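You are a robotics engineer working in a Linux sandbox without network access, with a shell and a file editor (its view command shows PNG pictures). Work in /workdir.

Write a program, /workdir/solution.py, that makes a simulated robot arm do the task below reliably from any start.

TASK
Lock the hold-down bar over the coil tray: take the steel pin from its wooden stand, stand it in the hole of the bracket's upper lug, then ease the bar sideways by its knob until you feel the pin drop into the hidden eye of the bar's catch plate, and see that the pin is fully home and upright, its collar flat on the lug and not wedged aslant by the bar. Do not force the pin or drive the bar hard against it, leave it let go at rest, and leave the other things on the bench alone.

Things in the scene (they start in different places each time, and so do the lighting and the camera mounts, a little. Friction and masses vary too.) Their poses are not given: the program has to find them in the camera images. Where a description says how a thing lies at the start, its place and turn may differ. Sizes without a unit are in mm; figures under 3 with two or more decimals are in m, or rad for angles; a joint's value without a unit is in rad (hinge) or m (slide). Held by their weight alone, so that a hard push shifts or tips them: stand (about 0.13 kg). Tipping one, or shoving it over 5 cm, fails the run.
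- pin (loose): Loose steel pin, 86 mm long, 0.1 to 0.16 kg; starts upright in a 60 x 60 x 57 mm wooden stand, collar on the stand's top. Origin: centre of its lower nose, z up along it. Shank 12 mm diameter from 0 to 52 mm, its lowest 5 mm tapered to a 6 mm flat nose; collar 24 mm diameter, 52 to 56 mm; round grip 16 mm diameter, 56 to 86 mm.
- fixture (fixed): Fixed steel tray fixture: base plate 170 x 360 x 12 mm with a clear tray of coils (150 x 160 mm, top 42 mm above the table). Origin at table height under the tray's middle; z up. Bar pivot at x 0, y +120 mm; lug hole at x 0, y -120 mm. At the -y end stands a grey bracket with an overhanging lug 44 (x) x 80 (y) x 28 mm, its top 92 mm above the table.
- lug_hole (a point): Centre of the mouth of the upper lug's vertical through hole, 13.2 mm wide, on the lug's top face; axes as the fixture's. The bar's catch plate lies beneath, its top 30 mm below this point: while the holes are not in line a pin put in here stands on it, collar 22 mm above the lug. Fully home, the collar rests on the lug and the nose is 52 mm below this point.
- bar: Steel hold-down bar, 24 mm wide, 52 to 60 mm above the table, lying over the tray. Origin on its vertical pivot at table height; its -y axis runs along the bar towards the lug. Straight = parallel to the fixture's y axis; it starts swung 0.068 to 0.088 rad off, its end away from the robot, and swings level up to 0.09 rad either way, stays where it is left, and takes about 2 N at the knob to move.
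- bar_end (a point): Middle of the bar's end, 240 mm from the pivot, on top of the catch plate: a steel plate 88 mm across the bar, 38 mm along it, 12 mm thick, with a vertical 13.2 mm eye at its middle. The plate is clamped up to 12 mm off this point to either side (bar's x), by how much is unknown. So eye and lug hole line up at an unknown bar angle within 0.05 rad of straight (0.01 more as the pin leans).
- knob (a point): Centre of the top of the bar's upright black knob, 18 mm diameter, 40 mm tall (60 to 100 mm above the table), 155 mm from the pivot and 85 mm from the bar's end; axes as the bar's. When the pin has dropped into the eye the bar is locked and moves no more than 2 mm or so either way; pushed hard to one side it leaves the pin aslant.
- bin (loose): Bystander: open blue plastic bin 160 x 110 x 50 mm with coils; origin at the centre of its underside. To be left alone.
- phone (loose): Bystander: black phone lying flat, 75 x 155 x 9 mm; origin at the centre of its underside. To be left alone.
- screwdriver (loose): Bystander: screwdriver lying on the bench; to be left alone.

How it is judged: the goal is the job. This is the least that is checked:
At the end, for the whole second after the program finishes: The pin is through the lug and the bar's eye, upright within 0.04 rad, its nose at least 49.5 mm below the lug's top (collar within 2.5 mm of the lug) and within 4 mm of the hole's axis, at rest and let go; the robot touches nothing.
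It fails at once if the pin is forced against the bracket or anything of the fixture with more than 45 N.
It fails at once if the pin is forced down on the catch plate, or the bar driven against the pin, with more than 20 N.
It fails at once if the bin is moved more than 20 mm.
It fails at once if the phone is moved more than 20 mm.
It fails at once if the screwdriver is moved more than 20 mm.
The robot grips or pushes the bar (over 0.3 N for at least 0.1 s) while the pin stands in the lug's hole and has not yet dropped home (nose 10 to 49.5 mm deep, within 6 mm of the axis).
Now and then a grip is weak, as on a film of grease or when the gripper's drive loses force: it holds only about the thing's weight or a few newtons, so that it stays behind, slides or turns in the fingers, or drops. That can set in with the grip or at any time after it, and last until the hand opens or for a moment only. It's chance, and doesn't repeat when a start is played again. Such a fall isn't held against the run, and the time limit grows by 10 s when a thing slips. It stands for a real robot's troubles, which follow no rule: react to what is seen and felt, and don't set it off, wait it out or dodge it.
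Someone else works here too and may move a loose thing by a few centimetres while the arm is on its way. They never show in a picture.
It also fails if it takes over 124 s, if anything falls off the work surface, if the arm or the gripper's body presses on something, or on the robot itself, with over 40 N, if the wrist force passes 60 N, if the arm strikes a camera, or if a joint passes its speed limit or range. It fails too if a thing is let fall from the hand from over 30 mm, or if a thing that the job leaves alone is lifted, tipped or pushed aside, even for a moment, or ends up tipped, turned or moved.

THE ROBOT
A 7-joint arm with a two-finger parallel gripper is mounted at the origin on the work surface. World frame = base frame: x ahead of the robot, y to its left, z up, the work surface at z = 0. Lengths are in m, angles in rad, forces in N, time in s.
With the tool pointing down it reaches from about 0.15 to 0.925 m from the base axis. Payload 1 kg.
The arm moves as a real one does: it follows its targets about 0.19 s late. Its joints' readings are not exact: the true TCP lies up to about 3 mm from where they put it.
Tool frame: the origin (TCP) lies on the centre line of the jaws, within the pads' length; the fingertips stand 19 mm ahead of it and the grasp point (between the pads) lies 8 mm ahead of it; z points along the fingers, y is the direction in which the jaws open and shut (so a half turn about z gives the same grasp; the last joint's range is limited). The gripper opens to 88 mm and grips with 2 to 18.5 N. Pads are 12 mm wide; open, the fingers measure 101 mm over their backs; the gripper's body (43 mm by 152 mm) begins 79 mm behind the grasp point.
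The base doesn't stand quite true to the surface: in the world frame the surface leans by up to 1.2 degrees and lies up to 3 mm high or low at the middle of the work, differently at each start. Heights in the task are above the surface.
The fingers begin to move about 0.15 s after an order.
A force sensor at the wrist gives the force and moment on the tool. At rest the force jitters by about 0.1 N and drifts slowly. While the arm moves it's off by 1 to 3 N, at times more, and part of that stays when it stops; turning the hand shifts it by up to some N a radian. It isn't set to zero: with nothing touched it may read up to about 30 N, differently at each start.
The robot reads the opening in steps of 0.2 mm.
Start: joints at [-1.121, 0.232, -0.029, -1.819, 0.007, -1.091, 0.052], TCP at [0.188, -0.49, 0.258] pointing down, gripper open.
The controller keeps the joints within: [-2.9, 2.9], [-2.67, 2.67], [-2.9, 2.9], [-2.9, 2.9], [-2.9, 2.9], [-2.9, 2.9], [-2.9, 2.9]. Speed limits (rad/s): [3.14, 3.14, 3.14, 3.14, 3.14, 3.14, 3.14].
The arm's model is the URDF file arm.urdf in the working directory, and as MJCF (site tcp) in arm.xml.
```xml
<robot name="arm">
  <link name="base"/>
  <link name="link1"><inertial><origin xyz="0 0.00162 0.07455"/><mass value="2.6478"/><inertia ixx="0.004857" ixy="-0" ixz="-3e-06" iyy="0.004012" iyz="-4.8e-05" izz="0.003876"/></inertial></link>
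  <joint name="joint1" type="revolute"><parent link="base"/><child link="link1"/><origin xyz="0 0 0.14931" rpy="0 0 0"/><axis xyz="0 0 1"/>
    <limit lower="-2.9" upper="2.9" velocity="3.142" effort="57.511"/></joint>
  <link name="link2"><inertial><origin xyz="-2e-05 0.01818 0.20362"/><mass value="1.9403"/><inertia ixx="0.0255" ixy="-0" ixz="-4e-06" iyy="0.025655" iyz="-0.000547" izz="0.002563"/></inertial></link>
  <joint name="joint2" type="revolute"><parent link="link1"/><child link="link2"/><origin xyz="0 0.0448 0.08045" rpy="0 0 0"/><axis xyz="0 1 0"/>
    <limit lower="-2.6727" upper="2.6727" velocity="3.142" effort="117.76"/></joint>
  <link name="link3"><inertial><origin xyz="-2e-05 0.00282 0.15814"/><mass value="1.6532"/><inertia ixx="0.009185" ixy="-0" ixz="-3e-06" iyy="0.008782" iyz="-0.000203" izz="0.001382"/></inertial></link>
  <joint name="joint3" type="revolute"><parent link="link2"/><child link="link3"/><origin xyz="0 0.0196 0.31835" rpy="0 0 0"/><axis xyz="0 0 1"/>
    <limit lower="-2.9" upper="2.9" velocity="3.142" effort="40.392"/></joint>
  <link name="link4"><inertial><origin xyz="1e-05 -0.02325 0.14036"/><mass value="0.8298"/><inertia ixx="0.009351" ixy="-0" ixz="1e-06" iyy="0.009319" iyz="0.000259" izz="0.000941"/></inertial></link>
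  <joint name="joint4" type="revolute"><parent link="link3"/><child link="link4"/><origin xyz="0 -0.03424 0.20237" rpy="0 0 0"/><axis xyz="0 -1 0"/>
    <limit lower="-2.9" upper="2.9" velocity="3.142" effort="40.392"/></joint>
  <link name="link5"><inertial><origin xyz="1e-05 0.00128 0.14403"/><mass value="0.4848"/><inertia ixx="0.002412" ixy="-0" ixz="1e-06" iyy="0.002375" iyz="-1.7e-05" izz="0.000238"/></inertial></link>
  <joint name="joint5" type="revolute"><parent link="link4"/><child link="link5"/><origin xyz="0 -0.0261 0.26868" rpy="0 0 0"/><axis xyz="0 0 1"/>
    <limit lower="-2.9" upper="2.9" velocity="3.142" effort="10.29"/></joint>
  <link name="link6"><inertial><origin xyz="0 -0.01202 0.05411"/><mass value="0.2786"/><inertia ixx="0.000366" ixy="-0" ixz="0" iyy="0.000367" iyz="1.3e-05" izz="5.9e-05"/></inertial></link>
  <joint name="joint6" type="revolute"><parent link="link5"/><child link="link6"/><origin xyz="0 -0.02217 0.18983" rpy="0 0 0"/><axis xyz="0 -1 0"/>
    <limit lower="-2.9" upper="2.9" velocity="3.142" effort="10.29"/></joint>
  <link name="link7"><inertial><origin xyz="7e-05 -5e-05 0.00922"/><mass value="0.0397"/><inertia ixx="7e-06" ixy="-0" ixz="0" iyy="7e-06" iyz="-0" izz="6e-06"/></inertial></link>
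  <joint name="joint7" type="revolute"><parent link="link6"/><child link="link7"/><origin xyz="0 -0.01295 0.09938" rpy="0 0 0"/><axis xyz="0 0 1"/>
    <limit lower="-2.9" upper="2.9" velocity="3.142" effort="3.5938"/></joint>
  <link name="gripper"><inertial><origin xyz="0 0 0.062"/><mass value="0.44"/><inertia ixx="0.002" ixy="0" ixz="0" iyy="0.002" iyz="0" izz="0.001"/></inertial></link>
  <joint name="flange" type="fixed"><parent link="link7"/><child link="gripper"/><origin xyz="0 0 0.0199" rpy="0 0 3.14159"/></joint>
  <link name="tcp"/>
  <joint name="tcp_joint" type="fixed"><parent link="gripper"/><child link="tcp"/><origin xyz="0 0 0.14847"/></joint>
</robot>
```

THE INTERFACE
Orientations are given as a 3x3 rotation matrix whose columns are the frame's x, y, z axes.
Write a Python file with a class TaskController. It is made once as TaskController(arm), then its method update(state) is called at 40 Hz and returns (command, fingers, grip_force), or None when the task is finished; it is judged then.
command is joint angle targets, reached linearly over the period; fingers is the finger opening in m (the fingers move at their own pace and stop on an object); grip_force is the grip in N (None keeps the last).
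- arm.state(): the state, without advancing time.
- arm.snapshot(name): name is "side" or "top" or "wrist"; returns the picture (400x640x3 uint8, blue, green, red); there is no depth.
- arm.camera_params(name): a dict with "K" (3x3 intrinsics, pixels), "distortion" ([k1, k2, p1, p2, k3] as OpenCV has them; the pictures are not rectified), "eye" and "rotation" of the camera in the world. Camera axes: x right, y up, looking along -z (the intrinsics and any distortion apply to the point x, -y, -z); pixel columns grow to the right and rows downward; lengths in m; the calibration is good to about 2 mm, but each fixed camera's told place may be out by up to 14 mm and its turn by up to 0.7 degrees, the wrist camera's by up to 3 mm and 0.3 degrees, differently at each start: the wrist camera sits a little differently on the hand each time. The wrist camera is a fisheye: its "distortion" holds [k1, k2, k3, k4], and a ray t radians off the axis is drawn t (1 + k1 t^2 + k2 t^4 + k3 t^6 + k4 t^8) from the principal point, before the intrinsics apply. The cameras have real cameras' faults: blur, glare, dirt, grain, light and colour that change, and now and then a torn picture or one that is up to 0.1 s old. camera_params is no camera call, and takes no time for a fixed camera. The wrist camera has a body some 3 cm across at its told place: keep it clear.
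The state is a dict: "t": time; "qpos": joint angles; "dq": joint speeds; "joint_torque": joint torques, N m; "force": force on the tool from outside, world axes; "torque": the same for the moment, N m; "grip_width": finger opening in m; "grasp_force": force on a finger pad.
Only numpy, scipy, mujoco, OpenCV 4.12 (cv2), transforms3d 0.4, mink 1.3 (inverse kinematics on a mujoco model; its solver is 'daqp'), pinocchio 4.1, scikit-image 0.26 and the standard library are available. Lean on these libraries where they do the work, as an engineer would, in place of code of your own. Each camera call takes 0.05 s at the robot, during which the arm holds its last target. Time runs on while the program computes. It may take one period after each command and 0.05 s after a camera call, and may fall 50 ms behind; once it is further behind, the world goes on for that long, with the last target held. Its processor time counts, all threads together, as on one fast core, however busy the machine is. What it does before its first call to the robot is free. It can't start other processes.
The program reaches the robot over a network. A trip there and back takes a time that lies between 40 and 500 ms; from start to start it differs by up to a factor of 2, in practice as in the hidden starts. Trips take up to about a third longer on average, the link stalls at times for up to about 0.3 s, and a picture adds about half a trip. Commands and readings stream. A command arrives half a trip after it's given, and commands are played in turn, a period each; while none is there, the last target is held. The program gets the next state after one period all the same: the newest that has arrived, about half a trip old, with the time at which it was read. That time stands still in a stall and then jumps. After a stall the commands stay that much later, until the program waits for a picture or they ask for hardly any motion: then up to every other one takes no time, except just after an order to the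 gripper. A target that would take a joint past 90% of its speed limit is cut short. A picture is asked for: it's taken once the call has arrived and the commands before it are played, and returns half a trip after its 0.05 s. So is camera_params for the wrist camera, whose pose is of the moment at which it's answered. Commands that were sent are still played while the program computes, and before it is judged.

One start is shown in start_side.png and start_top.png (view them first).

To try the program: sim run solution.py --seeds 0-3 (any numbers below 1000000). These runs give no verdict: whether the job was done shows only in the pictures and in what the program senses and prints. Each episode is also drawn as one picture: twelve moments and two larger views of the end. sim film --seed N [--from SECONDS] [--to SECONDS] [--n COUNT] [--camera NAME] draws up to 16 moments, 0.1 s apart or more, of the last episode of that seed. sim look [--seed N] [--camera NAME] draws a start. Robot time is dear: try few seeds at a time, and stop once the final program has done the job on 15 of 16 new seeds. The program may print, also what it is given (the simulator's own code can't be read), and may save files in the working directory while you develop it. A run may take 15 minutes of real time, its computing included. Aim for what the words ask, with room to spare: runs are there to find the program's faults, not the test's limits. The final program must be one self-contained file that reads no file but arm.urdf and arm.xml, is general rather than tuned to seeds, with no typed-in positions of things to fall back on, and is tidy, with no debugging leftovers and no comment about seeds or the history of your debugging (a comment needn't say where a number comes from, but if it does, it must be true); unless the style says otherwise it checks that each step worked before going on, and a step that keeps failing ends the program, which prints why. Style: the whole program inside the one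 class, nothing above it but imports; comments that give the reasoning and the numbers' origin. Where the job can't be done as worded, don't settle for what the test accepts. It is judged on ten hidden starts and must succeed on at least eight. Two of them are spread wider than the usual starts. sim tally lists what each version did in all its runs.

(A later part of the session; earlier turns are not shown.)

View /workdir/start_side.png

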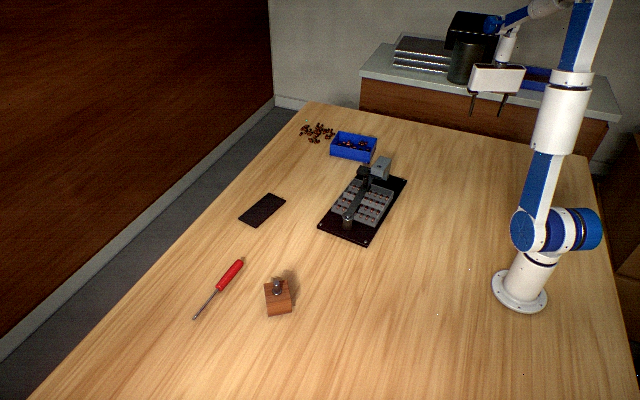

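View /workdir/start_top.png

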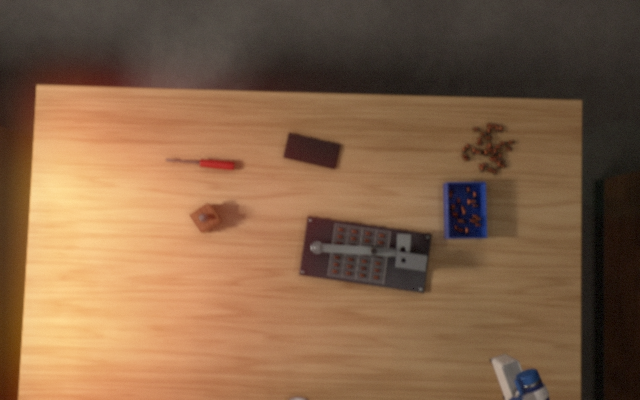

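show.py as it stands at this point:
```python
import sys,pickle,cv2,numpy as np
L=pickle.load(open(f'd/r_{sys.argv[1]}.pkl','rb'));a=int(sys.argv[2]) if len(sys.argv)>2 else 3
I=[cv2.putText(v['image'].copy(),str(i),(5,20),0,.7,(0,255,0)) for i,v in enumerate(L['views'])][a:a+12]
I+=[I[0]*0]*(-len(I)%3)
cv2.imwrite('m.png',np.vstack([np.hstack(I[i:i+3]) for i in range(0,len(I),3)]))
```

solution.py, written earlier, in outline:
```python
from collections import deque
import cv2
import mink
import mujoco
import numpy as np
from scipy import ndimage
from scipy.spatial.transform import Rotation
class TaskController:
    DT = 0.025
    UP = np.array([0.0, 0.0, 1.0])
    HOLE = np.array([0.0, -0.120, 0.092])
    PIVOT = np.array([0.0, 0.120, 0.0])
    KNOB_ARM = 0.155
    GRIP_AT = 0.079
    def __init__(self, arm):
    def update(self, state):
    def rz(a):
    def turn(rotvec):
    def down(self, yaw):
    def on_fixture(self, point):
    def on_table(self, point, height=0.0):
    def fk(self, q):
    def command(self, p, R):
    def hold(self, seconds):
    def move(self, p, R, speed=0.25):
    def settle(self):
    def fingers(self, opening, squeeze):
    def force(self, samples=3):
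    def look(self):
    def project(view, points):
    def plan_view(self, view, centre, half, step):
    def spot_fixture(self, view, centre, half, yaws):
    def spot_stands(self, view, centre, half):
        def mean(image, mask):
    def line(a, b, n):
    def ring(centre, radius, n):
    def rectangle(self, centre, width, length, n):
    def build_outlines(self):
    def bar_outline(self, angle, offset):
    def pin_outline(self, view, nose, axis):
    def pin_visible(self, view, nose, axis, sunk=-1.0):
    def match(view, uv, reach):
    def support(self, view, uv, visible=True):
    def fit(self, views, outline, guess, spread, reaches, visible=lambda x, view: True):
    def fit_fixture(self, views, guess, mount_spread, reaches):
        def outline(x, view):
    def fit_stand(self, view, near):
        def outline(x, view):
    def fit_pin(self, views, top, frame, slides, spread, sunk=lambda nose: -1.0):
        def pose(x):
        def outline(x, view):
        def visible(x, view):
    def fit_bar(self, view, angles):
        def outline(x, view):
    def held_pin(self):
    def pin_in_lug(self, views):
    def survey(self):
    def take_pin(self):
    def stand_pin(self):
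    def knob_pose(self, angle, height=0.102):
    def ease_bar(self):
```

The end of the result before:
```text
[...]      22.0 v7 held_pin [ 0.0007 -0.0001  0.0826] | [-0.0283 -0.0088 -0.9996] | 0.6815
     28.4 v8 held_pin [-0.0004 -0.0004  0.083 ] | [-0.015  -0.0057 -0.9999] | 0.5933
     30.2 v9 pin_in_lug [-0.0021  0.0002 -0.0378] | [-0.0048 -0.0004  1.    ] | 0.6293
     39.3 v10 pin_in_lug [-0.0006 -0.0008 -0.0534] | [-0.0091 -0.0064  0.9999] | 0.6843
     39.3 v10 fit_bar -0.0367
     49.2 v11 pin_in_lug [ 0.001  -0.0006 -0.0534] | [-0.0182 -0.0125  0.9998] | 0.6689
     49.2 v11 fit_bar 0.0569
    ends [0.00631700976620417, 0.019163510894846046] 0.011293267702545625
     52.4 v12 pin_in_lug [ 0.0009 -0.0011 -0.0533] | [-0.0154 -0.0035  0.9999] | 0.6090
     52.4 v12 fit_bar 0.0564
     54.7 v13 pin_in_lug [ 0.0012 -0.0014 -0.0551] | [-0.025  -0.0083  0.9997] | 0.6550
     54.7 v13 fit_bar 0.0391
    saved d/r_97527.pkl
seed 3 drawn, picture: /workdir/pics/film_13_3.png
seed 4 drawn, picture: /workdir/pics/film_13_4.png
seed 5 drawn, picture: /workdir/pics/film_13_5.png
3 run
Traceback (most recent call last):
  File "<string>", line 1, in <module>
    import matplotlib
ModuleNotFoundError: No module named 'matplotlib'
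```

```bash
cd /workdir; python show.py 128 2; cp m.png m2.png; python show.py 97527 2
cat > lg.py <<'E'
import sys,pickle,numpy as np
np.set_printoptions(precision=1,suppress=True,linewidth=200,floatmode='fixed')
L=pickle.load(open(f'd/r_{sys.argv[1]}.pkl','rb'));G=np.array(L['log']);A=L['attr'];a,b,n=map(float,sys.argv[2:5])
G=G[(G[:,0]>a)&(G[:,0]<b)];f0=G[:5,7:10].mean(0)
h=lambda p:((p-A['origin'])@A['axes']-[0,-.12,.092])*1e3
for g in G[::int(n)]: print('%.2f'%g[0],h(g[1:4]),h(g[4:7]),(g[7:10]-f0)@A['axes'],'%.1f %.1f'%(g[10]*1e3,g[11]))
E
python lg.py 97527 15 29.5 8; echo; python lg.py 86031 32 54 12
```

View /workdir/m.png

View /workdir/m2.png

```text
15.03 [-87.4 353.7  25.0] [-87.6 352.9  -9.9] [ 0.3 -0.1  0.5] 88.0 0.0
15.22 [-88.2 352.9  -0.5] [-87.6 352.9  -9.9] [-0.9 -1.1 -0.4] 88.0 0.0
16.10 [-87.5 352.9  -9.9] [-87.2 353.0  -9.6] [-0.1 -0.9 -0.1] 88.0 0.0
16.31 [-87.6 353.0  -9.9] [-87.2 353.0  -9.6] [-0.0 -0.8 -0.2] 88.0 0.0
16.52 [-87.6 353.1  -9.9] [-87.2 353.0  -9.6] [ 0.0 -0.9 -0.2] 88.0 0.0
16.72 [-87.7 353.1  -9.9] [-87.2 353.0  -9.6] [-0.0 -0.7 -0.3] 85.8 0.0
16.92 [-87.8 353.0  -9.9] [-87.2 353.0  -9.6] [-0.2 -0.9 -0.1] 52.3 0.0
17.12 [-87.9 353.0  -9.9] [-87.2 353.0  -9.6] [-0.2 -1.6 -0.4] 15.5 15.2
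17.29 [-87.7 353.1  -9.9] [-87.2 353.0  -9.6] [-0.1 -0.9 -0.5] 15.5 15.0
17.52 [-87.5 353.2  -9.9] [-87.2 353.0  -6.5] [-0.0 -0.8 -1.1] 15.5 15.0
17.72 [-87.5 353.2  -9.9] [-87.2 353.0   5.6] [-0.0 -0.8 -1.4] 15.5 15.0
17.92 [-87.5 353.1  -9.8] [-87.2 353.0  24.0] [ 0.2 -0.9 -1.5] 15.5 15.0
18.09 [-87.8 352.8  -7.5] [-87.2 353.0  40.8] [ 0.7 -0.9 -1.7] 15.5 15.0
18.32 [-87.3 352.9   8.0] [-87.2 353.0  49.4] [-0.6 -0.4 -1.6] 15.5 15.0
18.52 [-87.1 353.0  25.6] [-87.2 353.0  50.9] [ 0.7 -1.6 -1.9] 15.5 15.0
18.73 [-86.9 353.1  41.6] [-87.2 353.0  77.9] [ 0.2 -0.9 -1.3] 15.5 15.0
18.88 [-87.1 353.0  47.7] [-87.2 353.0 100.3] [-0.1 -0.7 -1.2] 15.5 15.0
19.12 [-87.8 352.7  53.4] [-87.2 353.0 100.4] [ 0.0 -0.6 -2.5] 15.5 15.0
19.30 [-87.1 353.0  78.4] [-87.2 353.0 100.4] [ 0.7 -0.9 -1.3] 15.5 15.0
20.18 [-87.2 352.9 100.3] [-86.7 351.0 100.4] [ 0.3 -0.9 -1.3] 15.5 15.0
20.38 [-87.2 352.9 100.4] [-80.4 325.4 100.7] [ 0.1 -0.7 -1.3] 15.5 15.0
20.59 [-87.2 352.9 100.4] [-65.0 263.2 101.3] [ 0.3 -0.7 -1.4] 15.5 15.0
20.78 [-85.6 348.7 100.9] [-43.6 176.5 102.2] [-0.1 -0.6 -2.2] 15.5 15.0
20.98 [-78.1 320.5 101.4] [-22.2  89.7 103.1] [ 1.1 -0.7 -0.6] 15.5 15.0
21.18 [-63.9 261.4 102.4] [ -6.8  27.6 103.7] [ 1.3 -0.6  1.2] 15.5 15.0
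21.38 [-41.9 173.7 103.7] [ -0.5   2.0 104.0] [2.3 0.4 0.3] 15.5 15.0
21.58 [-21.3  89.6 104.5] [ -0.0   0.0 104.0] [-0.6  0.1 -0.1] 15.5 15.0
21.78 [ -7.4  29.2 104.9] [ -0.0   0.0 104.0] [ 0.9 -0.5 -0.2] 15.5 15.0
21.99 [ -1.5   3.7 104.5] [  0.0   0.0 103.9] [ 0.1 -1.3 -1.2] 15.5 15.0
22.83 [  0.0   0.1 104.0] [ 0.0 -0.0 85.2] [-0.1 -0.6 -1.3] 15.5 15.0
23.07 [  0.0  -0.0 104.0] [ 0.0 -0.0 83.0] [-0.0 -0.6 -1.5] 15.5 15.0
23.27 [  1.4  -0.4 101.5] [ 0.0 -0.0 83.0] [-0.6 -0.7 -1.1] 15.5 15.0
23.47 [-0.3 -0.3 85.8] [ 0.0 -0.0 83.0] [ 0.1 -0.4 -1.5] 15.5 15.0
23.65 [ 0.0 -0.4 83.4] [ 0.0 -0.0 83.0] [-0.1 -1.0 -1.6] 15.5 15.0
23.85 [ 0.0 -0.4 83.2] [ 0.0 -0.0 83.0] [ 0.1 -1.2 -1.7] 15.5 15.0
24.03 [-0.0 -0.4 83.1] [ 0.0  0.0 82.2] [-0.1 -1.1 -1.6] 15.5 15.0
24.27 [-0.1 -0.3 83.1] [ 0.0  0.0 80.6] [-0.1 -1.3 -1.4] 15.5 15.0
24.48 [-0.1 -0.3 83.1] [ 0.0  0.0 79.0] [ 0.0 -1.2 -1.6] 15.5 15.0
24.67 [-0.0 -0.1 82.0] [ 0.0  0.0 77.4] [ 0.1 -1.1 -1.5] 15.5 15.0
24.86 [-0.0  0.0 80.5] [ 0.0  0.0 75.8] [ 0.1 -1.1 -1.6] 15.5 15.0
25.06 [ 0.0  0.0 79.0] [ 0.0 -0.0 74.2] [ 0.1 -0.6 -1.6] 15.5 15.0
25.27 [ 0.0  0.0 77.3] [ 0.0 -0.0 72.6] [ 0.2 -0.8 -1.3] 15.5 15.0
25.47 [ 0.0  0.0 75.7] [ 0.0 -0.0 71.0] [ 0.2 -0.7 -1.4] 15.5 15.0
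25.65 [-0.1 -0.0 74.3] [ 0.0 -0.0 69.4] [-0.1 -0.7 -1.1] 15.5 15.0
25.87 [-0.4 -0.0 72.5] [ 0.0  0.0 67.8] [-0.8 -0.7 -1.0] 15.5 15.0
26.07 [-0.3 -0.0 70.8] [ 0.0  0.0 66.2] [-1.1 -0.8 -0.9] 15.5 15.0
26.27 [-0.3 -0.1 69.3] [ 0.0  0.0 64.6] [-1.2 -0.7 -1.2] 15.5 15.0
26.44 [-0.2  0.0 68.0] [ 0.0  0.0 63.0] [-1.1 -0.7 -1.4] 15.5 15.0
26.67 [-0.1  0.0 66.2] [ 0.0  0.0 61.4] [-1.3 -0.4 -0.8] 15.5 15.0
26.87 [-0.1 -0.0 64.6] [ 0.0  0.0 59.8] [-1.5 -0.4 -1.0] 15.5 15.0
27.05 [-0.1 -0.0 63.2] [ 0.0 -0.0 58.2] [-1.2 -0.9 -1.2] 15.5 15.0
27.27 [-0.1 -0.1 61.4] [ 0.0  0.0 56.6] [-2.0 -0.6 -1.0] 15.5 15.0
27.46 [-0.1 -0.1 59.9] [ 0.0  0.0 55.0] [-1.6 -0.7 -0.9] 15.5 15.0
27.68 [-0.1 -0.0 58.2] [ 0.0 -0.0 53.4] [-1.9 -0.9 -0.6] 15.5 15.0
27.87 [-0.1 -0.0 56.6] [ 0.0 -0.0 51.8] [-2.2 -0.9 -1.1] 15.5 15.0
28.07 [-0.1 -0.0 55.0] [ 0.0 -0.0 51.2] [-2.6 -1.0 -0.5] 15.5 15.0
28.27 [-0.1 -0.1 53.4] [ 0.0 -0.0 51.2] [-2.2 -0.5 -1.0] 15.5 15.0
29.11 [-0.1 -0.1 51.2] [ 0.0 -0.0 51.2] [-2.8 -0.8 -0.5] 15.5 15.0
29.31 [-0.1 -0.1 51.2] [ 0.0 -0.0 51.2] [-2.9 -1.0 -0.4] 15.5 15.0

32.02 [ 0.3  4.3 95.0] [12.4 85.5 93.0] [0.0 0.6 0.4] 39.9 0.0
32.31 [ 8.3 55.5 94.6] [12.4 85.5 48.4] [ 0.6  1.1 -0.6] 39.9 0.0
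32.62 [12.5 84.6 91.4] [12.4 85.5 10.0] [-0.6  0.5  0.5] 39.9 0.0
32.89 [13.5 85.6 48.6] [12.4 85.5 10.0] [-0.2  0.6 -0.5] 39.9 0.0
33.23 [12.7 85.4 11.5] [12.4 85.5 10.0] [0.2 0.7 0.1] 33.7 0.0
33.53 [12.9 84.9 11.0] [12.4 85.5 10.0] [-0.9 -1.6  4.2] 17.7 7.0
33.83 [12.9 84.9 11.0] [12.1 85.5 10.0] [-1.1 -2.2  5.3] 17.7 7.0
34.12 [12.9 84.9 11.0] [11.2 85.4 10.0] [-1.1 -2.1  5.3] 17.7 7.0
34.43 [12.9 84.9 10.9] [10.3 85.3 10.0] [-1.4 -2.1  7.3] 17.7 7.0
34.73 [12.9 84.9 10.9] [ 9.4 85.3 10.0] [-0.8 -2.4  8.8] 17.7 7.0
35.02 [12.9 84.9 10.9] [ 8.5 85.2 10.0] [ 1.3 -2.2  6.8] 17.7 7.0
35.33 [12.1 84.8 10.9] [ 7.6 85.2 10.0] [ 1.3 -2.5  6.7] 17.7 7.0
35.62 [11.5 84.8 10.9] [ 6.7 85.1 10.0] [ 1.5 -2.3  6.5] 17.7 7.0
35.92 [10.6 84.8 10.9] [ 5.8 85.1 10.0] [ 1.4 -2.3  6.5] 17.7 7.0
36.23 [ 9.6 84.7 10.9] [ 4.9 85.1 10.0] [ 1.6 -1.8  6.4] 17.7 7.0
36.53 [ 8.7 84.7 10.9] [ 4.0 85.1 10.0] [ 1.3 -2.3  6.7] 17.7 7.0
36.81 [ 7.9 84.6 10.9] [ 3.1 85.0 10.0] [ 1.4 -2.4  6.8] 17.7 7.0
37.11 [ 6.9 84.6 10.9] [ 2.2 85.0 10.0] [ 1.5 -2.3  6.3] 17.7 7.0
37.27 [ 6.4 84.6 10.9] [ 1.3 85.0 10.0] [ 1.1 -2.4  6.6] 17.7 7.0
37.73 [ 5.3 84.5 10.9] [ 0.4 85.0 10.0] [ 1.3 -2.2  6.6] 17.7 7.0
38.03 [ 4.6 84.5 10.9] [-0.5 85.0 10.0] [ 1.1 -2.3  6.4] 17.7 7.0
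38.33 [ 3.1 84.5 10.8] [-1.4 85.0 10.0] [ 0.8 -2.6  7.0] 17.7 7.0
38.59 [ 2.9 84.5 10.8] [-2.3 85.0 10.0] [ 1.6 -2.6  6.7] 17.7 7.0
38.92 [ 2.0 84.5 10.8] [-3.2 85.0 10.0] [ 1.4 -2.6  5.8] 17.7 7.0
39.23 [ 1.6 84.5 10.8] [-4.1 85.1 10.0] [ 2.7 -2.5  5.0] 17.7 7.0
39.53 [ 1.4 84.5 10.8] [-4.5 85.1 10.0] [ 5.6 -2.4  2.2] 17.7 7.0
39.82 [ 1.3 84.5 10.8] [-4.5 85.1 10.0] [ 7.1 -2.4  0.7] 17.7 7.0
40.79 [ 1.2 84.5 10.8] [-4.0 85.1 10.0] [ 8.5 -2.5 -0.6] 17.7 7.0
41.08 [ 1.2 84.5 10.8] [-3.6 85.0 10.0] [ 8.5 -2.5 -0.7] 17.7 7.0
41.39 [ 1.2 84.5 10.8] [-3.1 85.0 10.0] [ 8.6 -2.6 -0.7] 17.7 7.0
41.68 [ 1.2 84.5 10.8] [-2.7 85.0 10.0] [ 8.5 -2.1 -0.7] 17.7 7.0
41.98 [ 1.2 84.5 10.8] [-2.2 85.0 10.0] [ 8.1 -2.2 -1.2] 17.7 7.0
42.29 [ 1.2 84.5 10.9] [-1.8 85.0 10.0] [ 7.8 -2.4 -1.8] 17.7 7.0
42.59 [ 1.2 84.5 10.9] [-1.3 85.0 10.0] [ 7.0 -2.5 -0.5] 17.7 7.0
42.90 [ 1.2 84.5 10.8] [-0.9 85.0 10.0] [ 6.3 -2.7  0.5] 17.7 7.0
43.19 [ 1.2 84.5 10.8] [-0.4 85.0 10.0] [ 5.3 -2.9  1.1] 17.7 7.0
43.48 [ 1.2 84.5 10.8] [ 0.0 85.0 10.0] [ 4.4 -3.0  1.9] 17.7 7.0
43.77 [ 1.2 84.5 10.8] [ 0.5 85.0 10.0] [ 3.8 -3.0  2.9] 17.9 7.0
44.10 [ 1.2 84.5 10.8] [ 0.9 85.0 10.0] [ 3.3 -3.0  4.0] 17.9 7.0
44.39 [ 1.2 84.5 10.8] [ 1.4 85.0 10.0] [ 2.0 -2.9  5.8] 17.9 7.0
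44.68 [ 1.2 84.5 10.8] [ 1.8 85.0 10.0] [ 1.5 -2.6  6.6] 17.9 7.0
44.99 [ 1.2 84.5 10.7] [ 2.3 85.0 10.0] [ 0.2 -2.6  7.4] 17.9 7.0
45.28 [ 1.3 84.5 10.7] [ 2.7 85.0 10.0] [-0.7 -2.9  8.3] 17.9 7.0
45.59 [ 1.5 84.5 10.7] [ 3.2 85.0 10.0] [-0.9 -2.6  8.8] 17.9 7.0
45.90 [ 2.0 84.5 10.7] [ 3.6 85.0 10.0] [-1.1 -2.9  8.9] 17.9 7.0
46.20 [ 2.2 84.5 10.7] [ 4.1 85.1 10.0] [-2.0 -3.0  9.3] 17.9 7.0
46.49 [ 2.6 84.5 10.7] [ 4.5 85.1 10.0] [-1.6 -3.0  9.3] 17.9 7.0
46.80 [ 3.0 84.5 10.7] [ 5.0 85.1 10.0] [-1.8 -2.8  9.7] 17.9 7.0
47.09 [ 3.0 84.5 10.7] [ 5.4 85.1 10.0] [-2.5 -2.8 10.4] 17.9 7.0
47.38 [ 3.0 84.5 10.7] [ 5.9 85.1 10.0] [-3.5 -3.2 11.3] 17.9 7.0
47.66 [ 3.1 84.5 10.6] [ 6.3 85.1 10.0] [-4.2 -3.2 11.8] 17.9 7.0
47.97 [ 3.1 84.5 10.6] [ 6.8 85.1 10.0] [-4.9 -2.9 12.6] 17.9 7.0
48.30 [ 3.2 84.5 10.5] [ 7.2 85.2 10.0] [-5.6 -3.0 13.0] 17.9 7.0
48.59 [ 3.2 84.5 10.4] [ 7.3 85.2 10.0] [-6.1 -2.8 13.5] 17.9 7.0
49.48 [ 3.4 84.5 10.2] [ 7.3 85.2 10.0] [-6.4 -2.8 13.3] 17.9 7.0
49.80 [ 3.3 84.5 10.2] [ 6.8 85.2 10.0] [-6.4 -2.5 13.5] 17.9 7.0
50.06 [ 3.4 84.5 10.2] [ 5.5 85.1 10.0] [-6.5 -2.6 13.6] 17.9 7.0
50.40 [ 3.4 84.5 10.2] [ 3.9 85.1 10.0] [-6.5 -2.5 12.8] 17.9 7.0
50.69 [ 3.4 84.5 10.1] [ 2.7 85.0 10.0] [-5.0 -2.5 12.8] 17.9 7.0
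50.99 [ 3.4 84.5 10.1] [ 2.3 85.0 10.0] [-1.7 -1.5  9.2] 17.9 7.0
51.29 [ 3.3 84.5 10.1] [ 2.3 85.0 10.0] [ 0.1 -0.8  7.2] 17.9 7.0
52.18 [ 3.3 84.5 10.1] [ 2.3 85.0 10.0] [ 0.6 -0.8  6.8] 17.9 7.0
52.48 [ 3.3 84.5 10.1] [ 2.3 85.0 10.0] [ 0.5 -0.8  6.8] 17.9 7.0
52.77 [ 0.7 85.6  8.6] [ 2.3 85.0 10.0] [0.2 0.6 0.2] 36.8 0.0
53.08 [ 1.0 85.5  8.7] [ 2.3 85.0 44.0] [0.0 0.8 0.1] 39.9 0.0
53.35 [ 1.2 85.5  9.5] [ 2.3 85.0 78.0] [0.2 0.9 0.1] 39.9 0.0
53.68 [ 1.5 85.5 49.2] [ 2.3 85.0 78.0] [ 0.1  0.0 -0.1] 39.9 0.0
```

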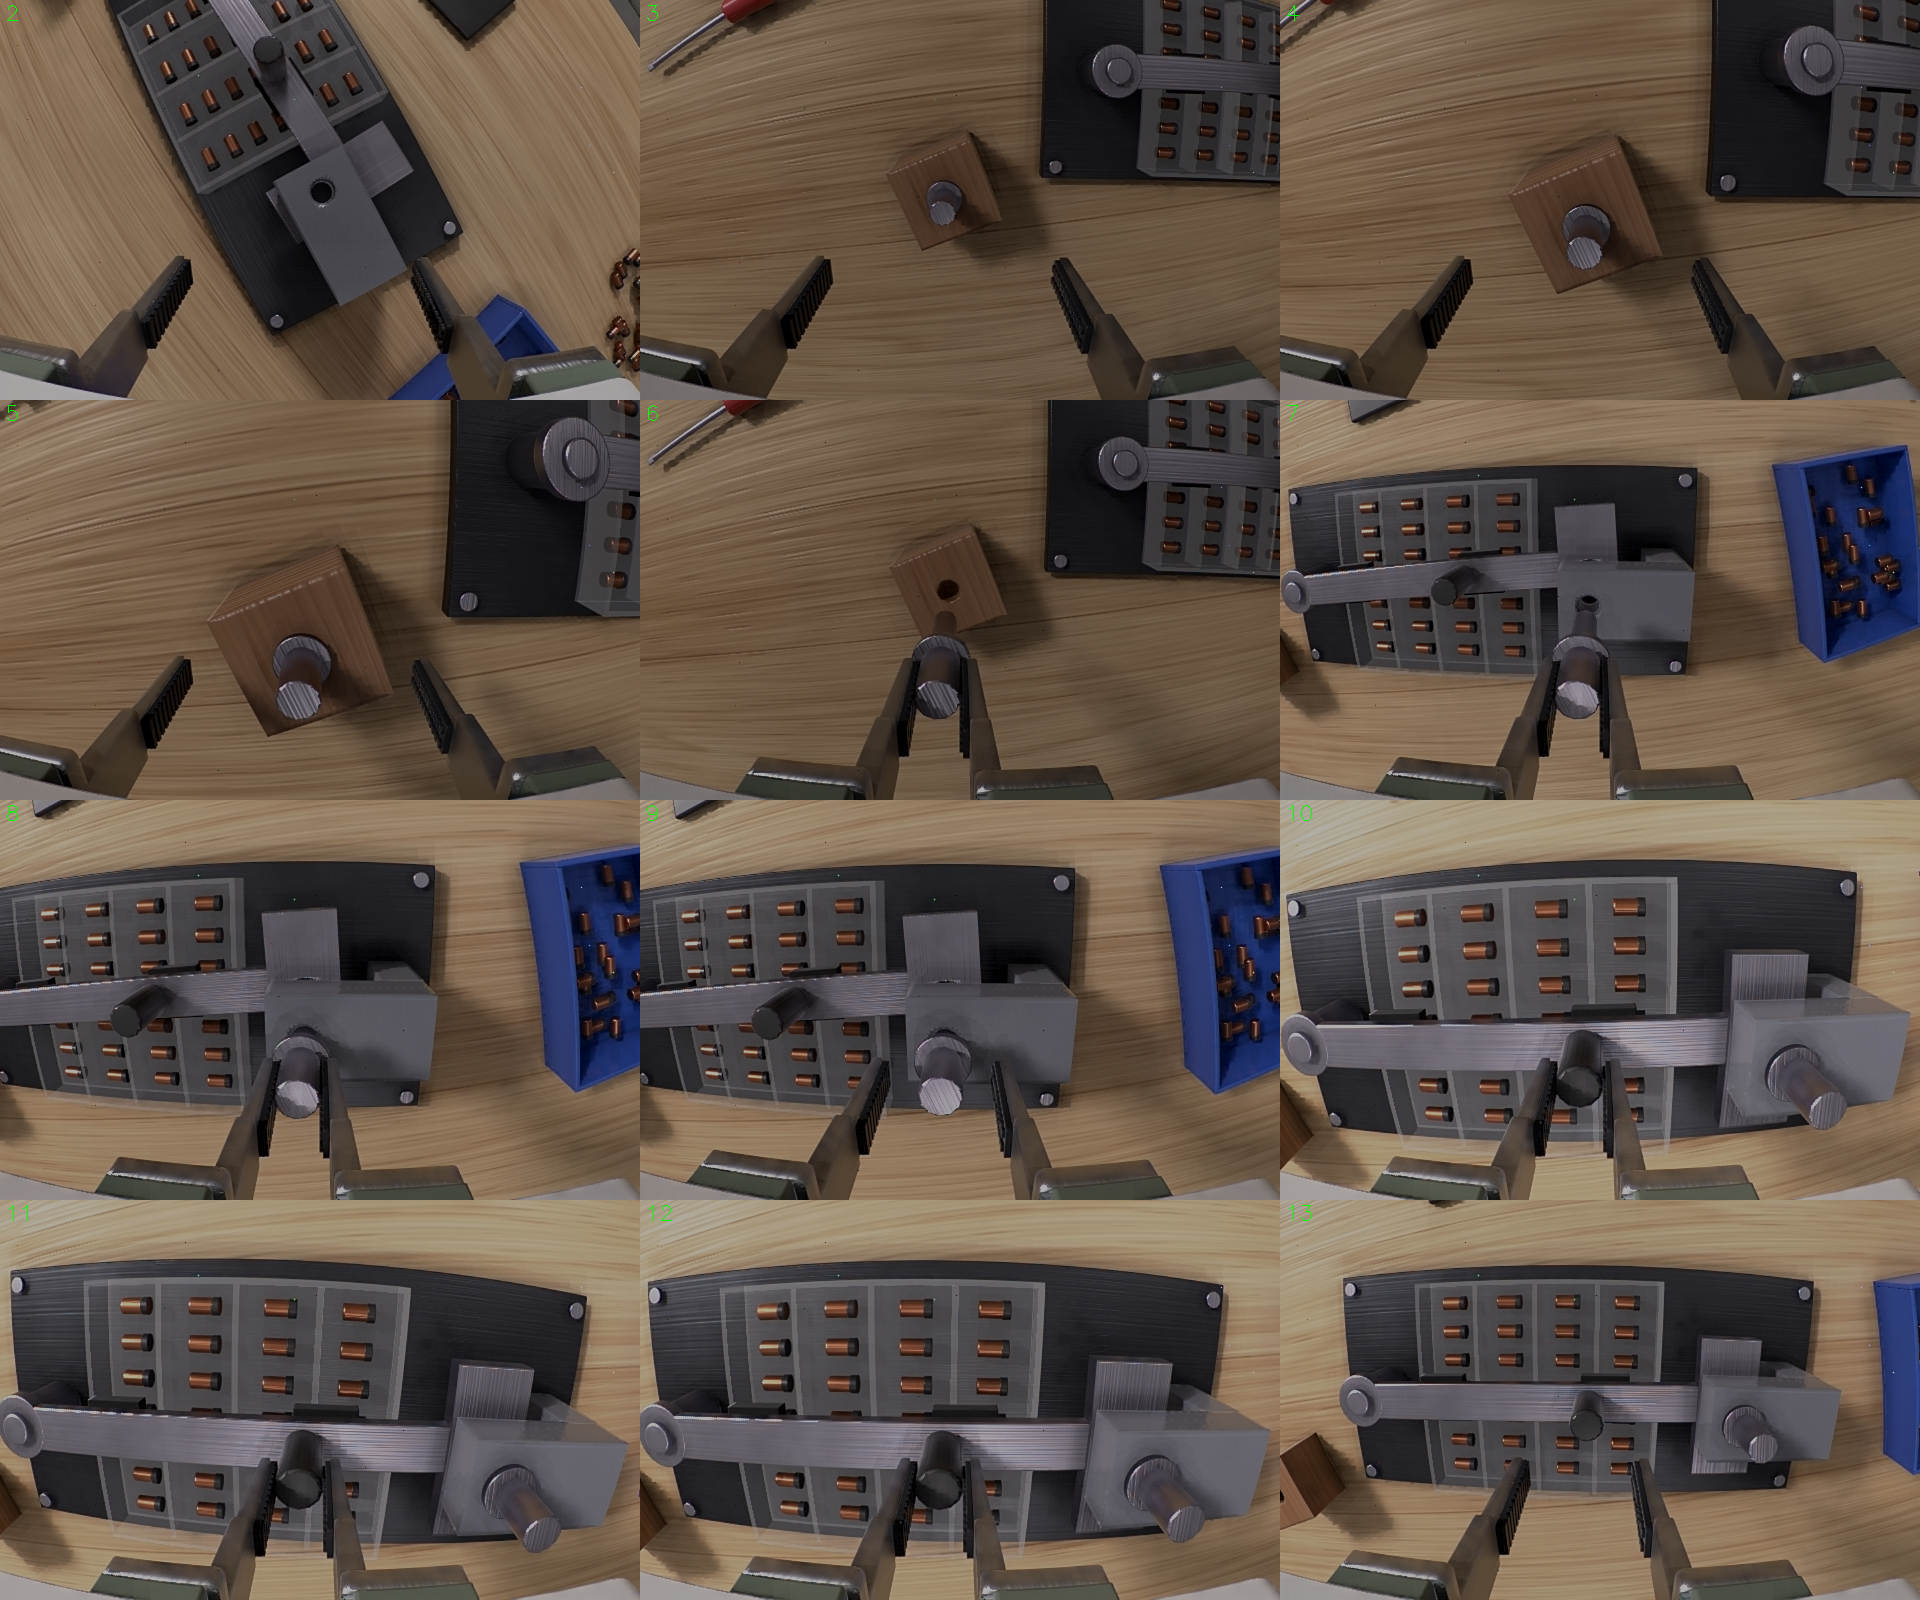

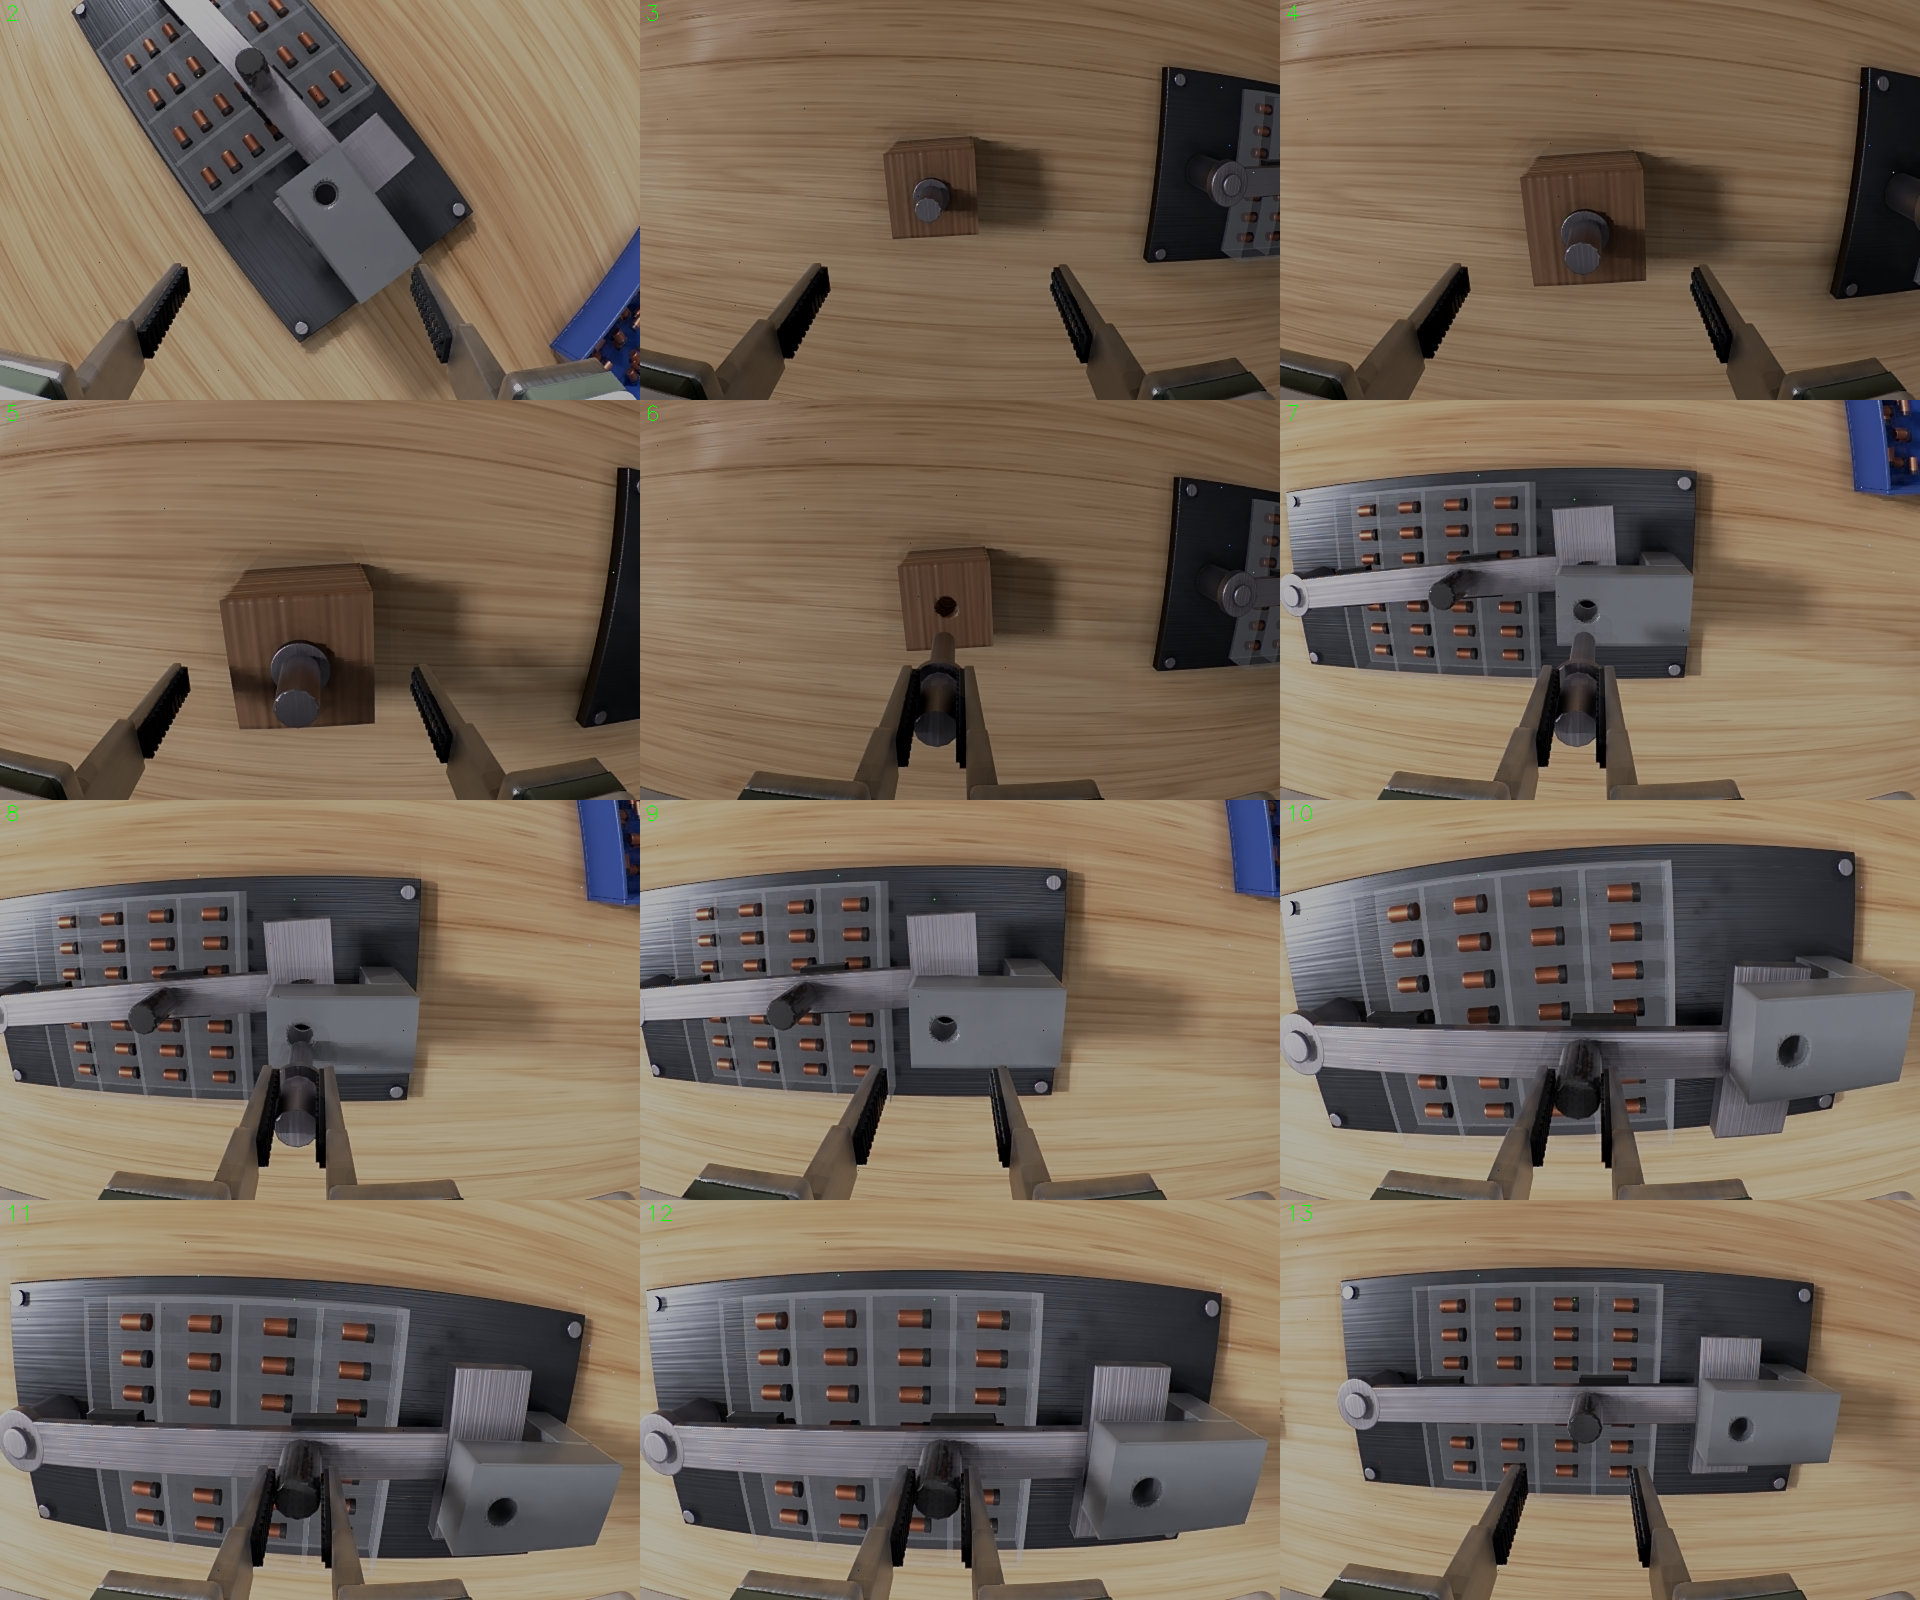

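```bash
cd /workdir; cat > off.py <<'E'
import os; os.environ['OPENBLAS_NUM_THREADS']='1'
from solution import *
import pickle,glob,time,sys
np.set_printoptions(precision=4,suppress=True,linewidth=200,legacy='1.25')
def load(n):
    L=pickle.load(open(f'd/r_{n}.pkl','rb'));c=TaskController(None);c.build_outlines();vars(c).update(L['attr'])
    for v in L['views']: v['log']=cv2.GaussianBlur(np.log(v['image'].astype(np.float32)+20),(0,0),.8)
    return c,L
def crop(v,uv,vis=None,S=3,H=80):
    m=np.clip(uv[:,0].mean(0).astype(int),H,[640-H,400-H])-H
    im=cv2.resize(cv2.convertScaleAbs(v['image'][m[1]:m[1]+2*H,m[0]:m[0]+2*H],alpha=1.5),None,fx=S,fy=S,interpolation=cv2.INTER_CUBIC)
    for p in (uv[:,0] if vis is None else uv[vis,0]): cv2.circle(im,tuple(np.round((p-m+.5)*S-.5).astype(int)),1,(0,255,0),-1)
    return im
def sheet(I,n=4):
    I=I+[I[0]*0]*(-len(I)%n);cv2.imwrite('m.png',np.vstack([np.hstack(I[i:i+n]) for i in range(0,len(I),n)]))
E
cat > t2.py <<'E'
from off import *
I=[]
for n in sys.argv[1:]:
    c,L=load(n)
    for name,i,r in L['calls']:
        v=L['views'][i]
        if i not in (6,7,9,12): continue
        if name=='held_pin': nose,ax,s=v['p']+v['R']@r[0],v['R']@r[1],-1
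        elif name=='pin_in_lug': nose,ax,s=c.on_fixture(c.HOLE+r[0]),c.axes@r[1],-r[0][2]-.001
        else: continue
        I.append(crop(v,c.project(v,c.pin_outline(v,nose,ax)),c.pin_visible(v,nose,ax,s)))
sheet(I)
E
python t2.py 128 86031 97527
```

View /workdir/m.png

View /workdir/pics/film_13_3.png

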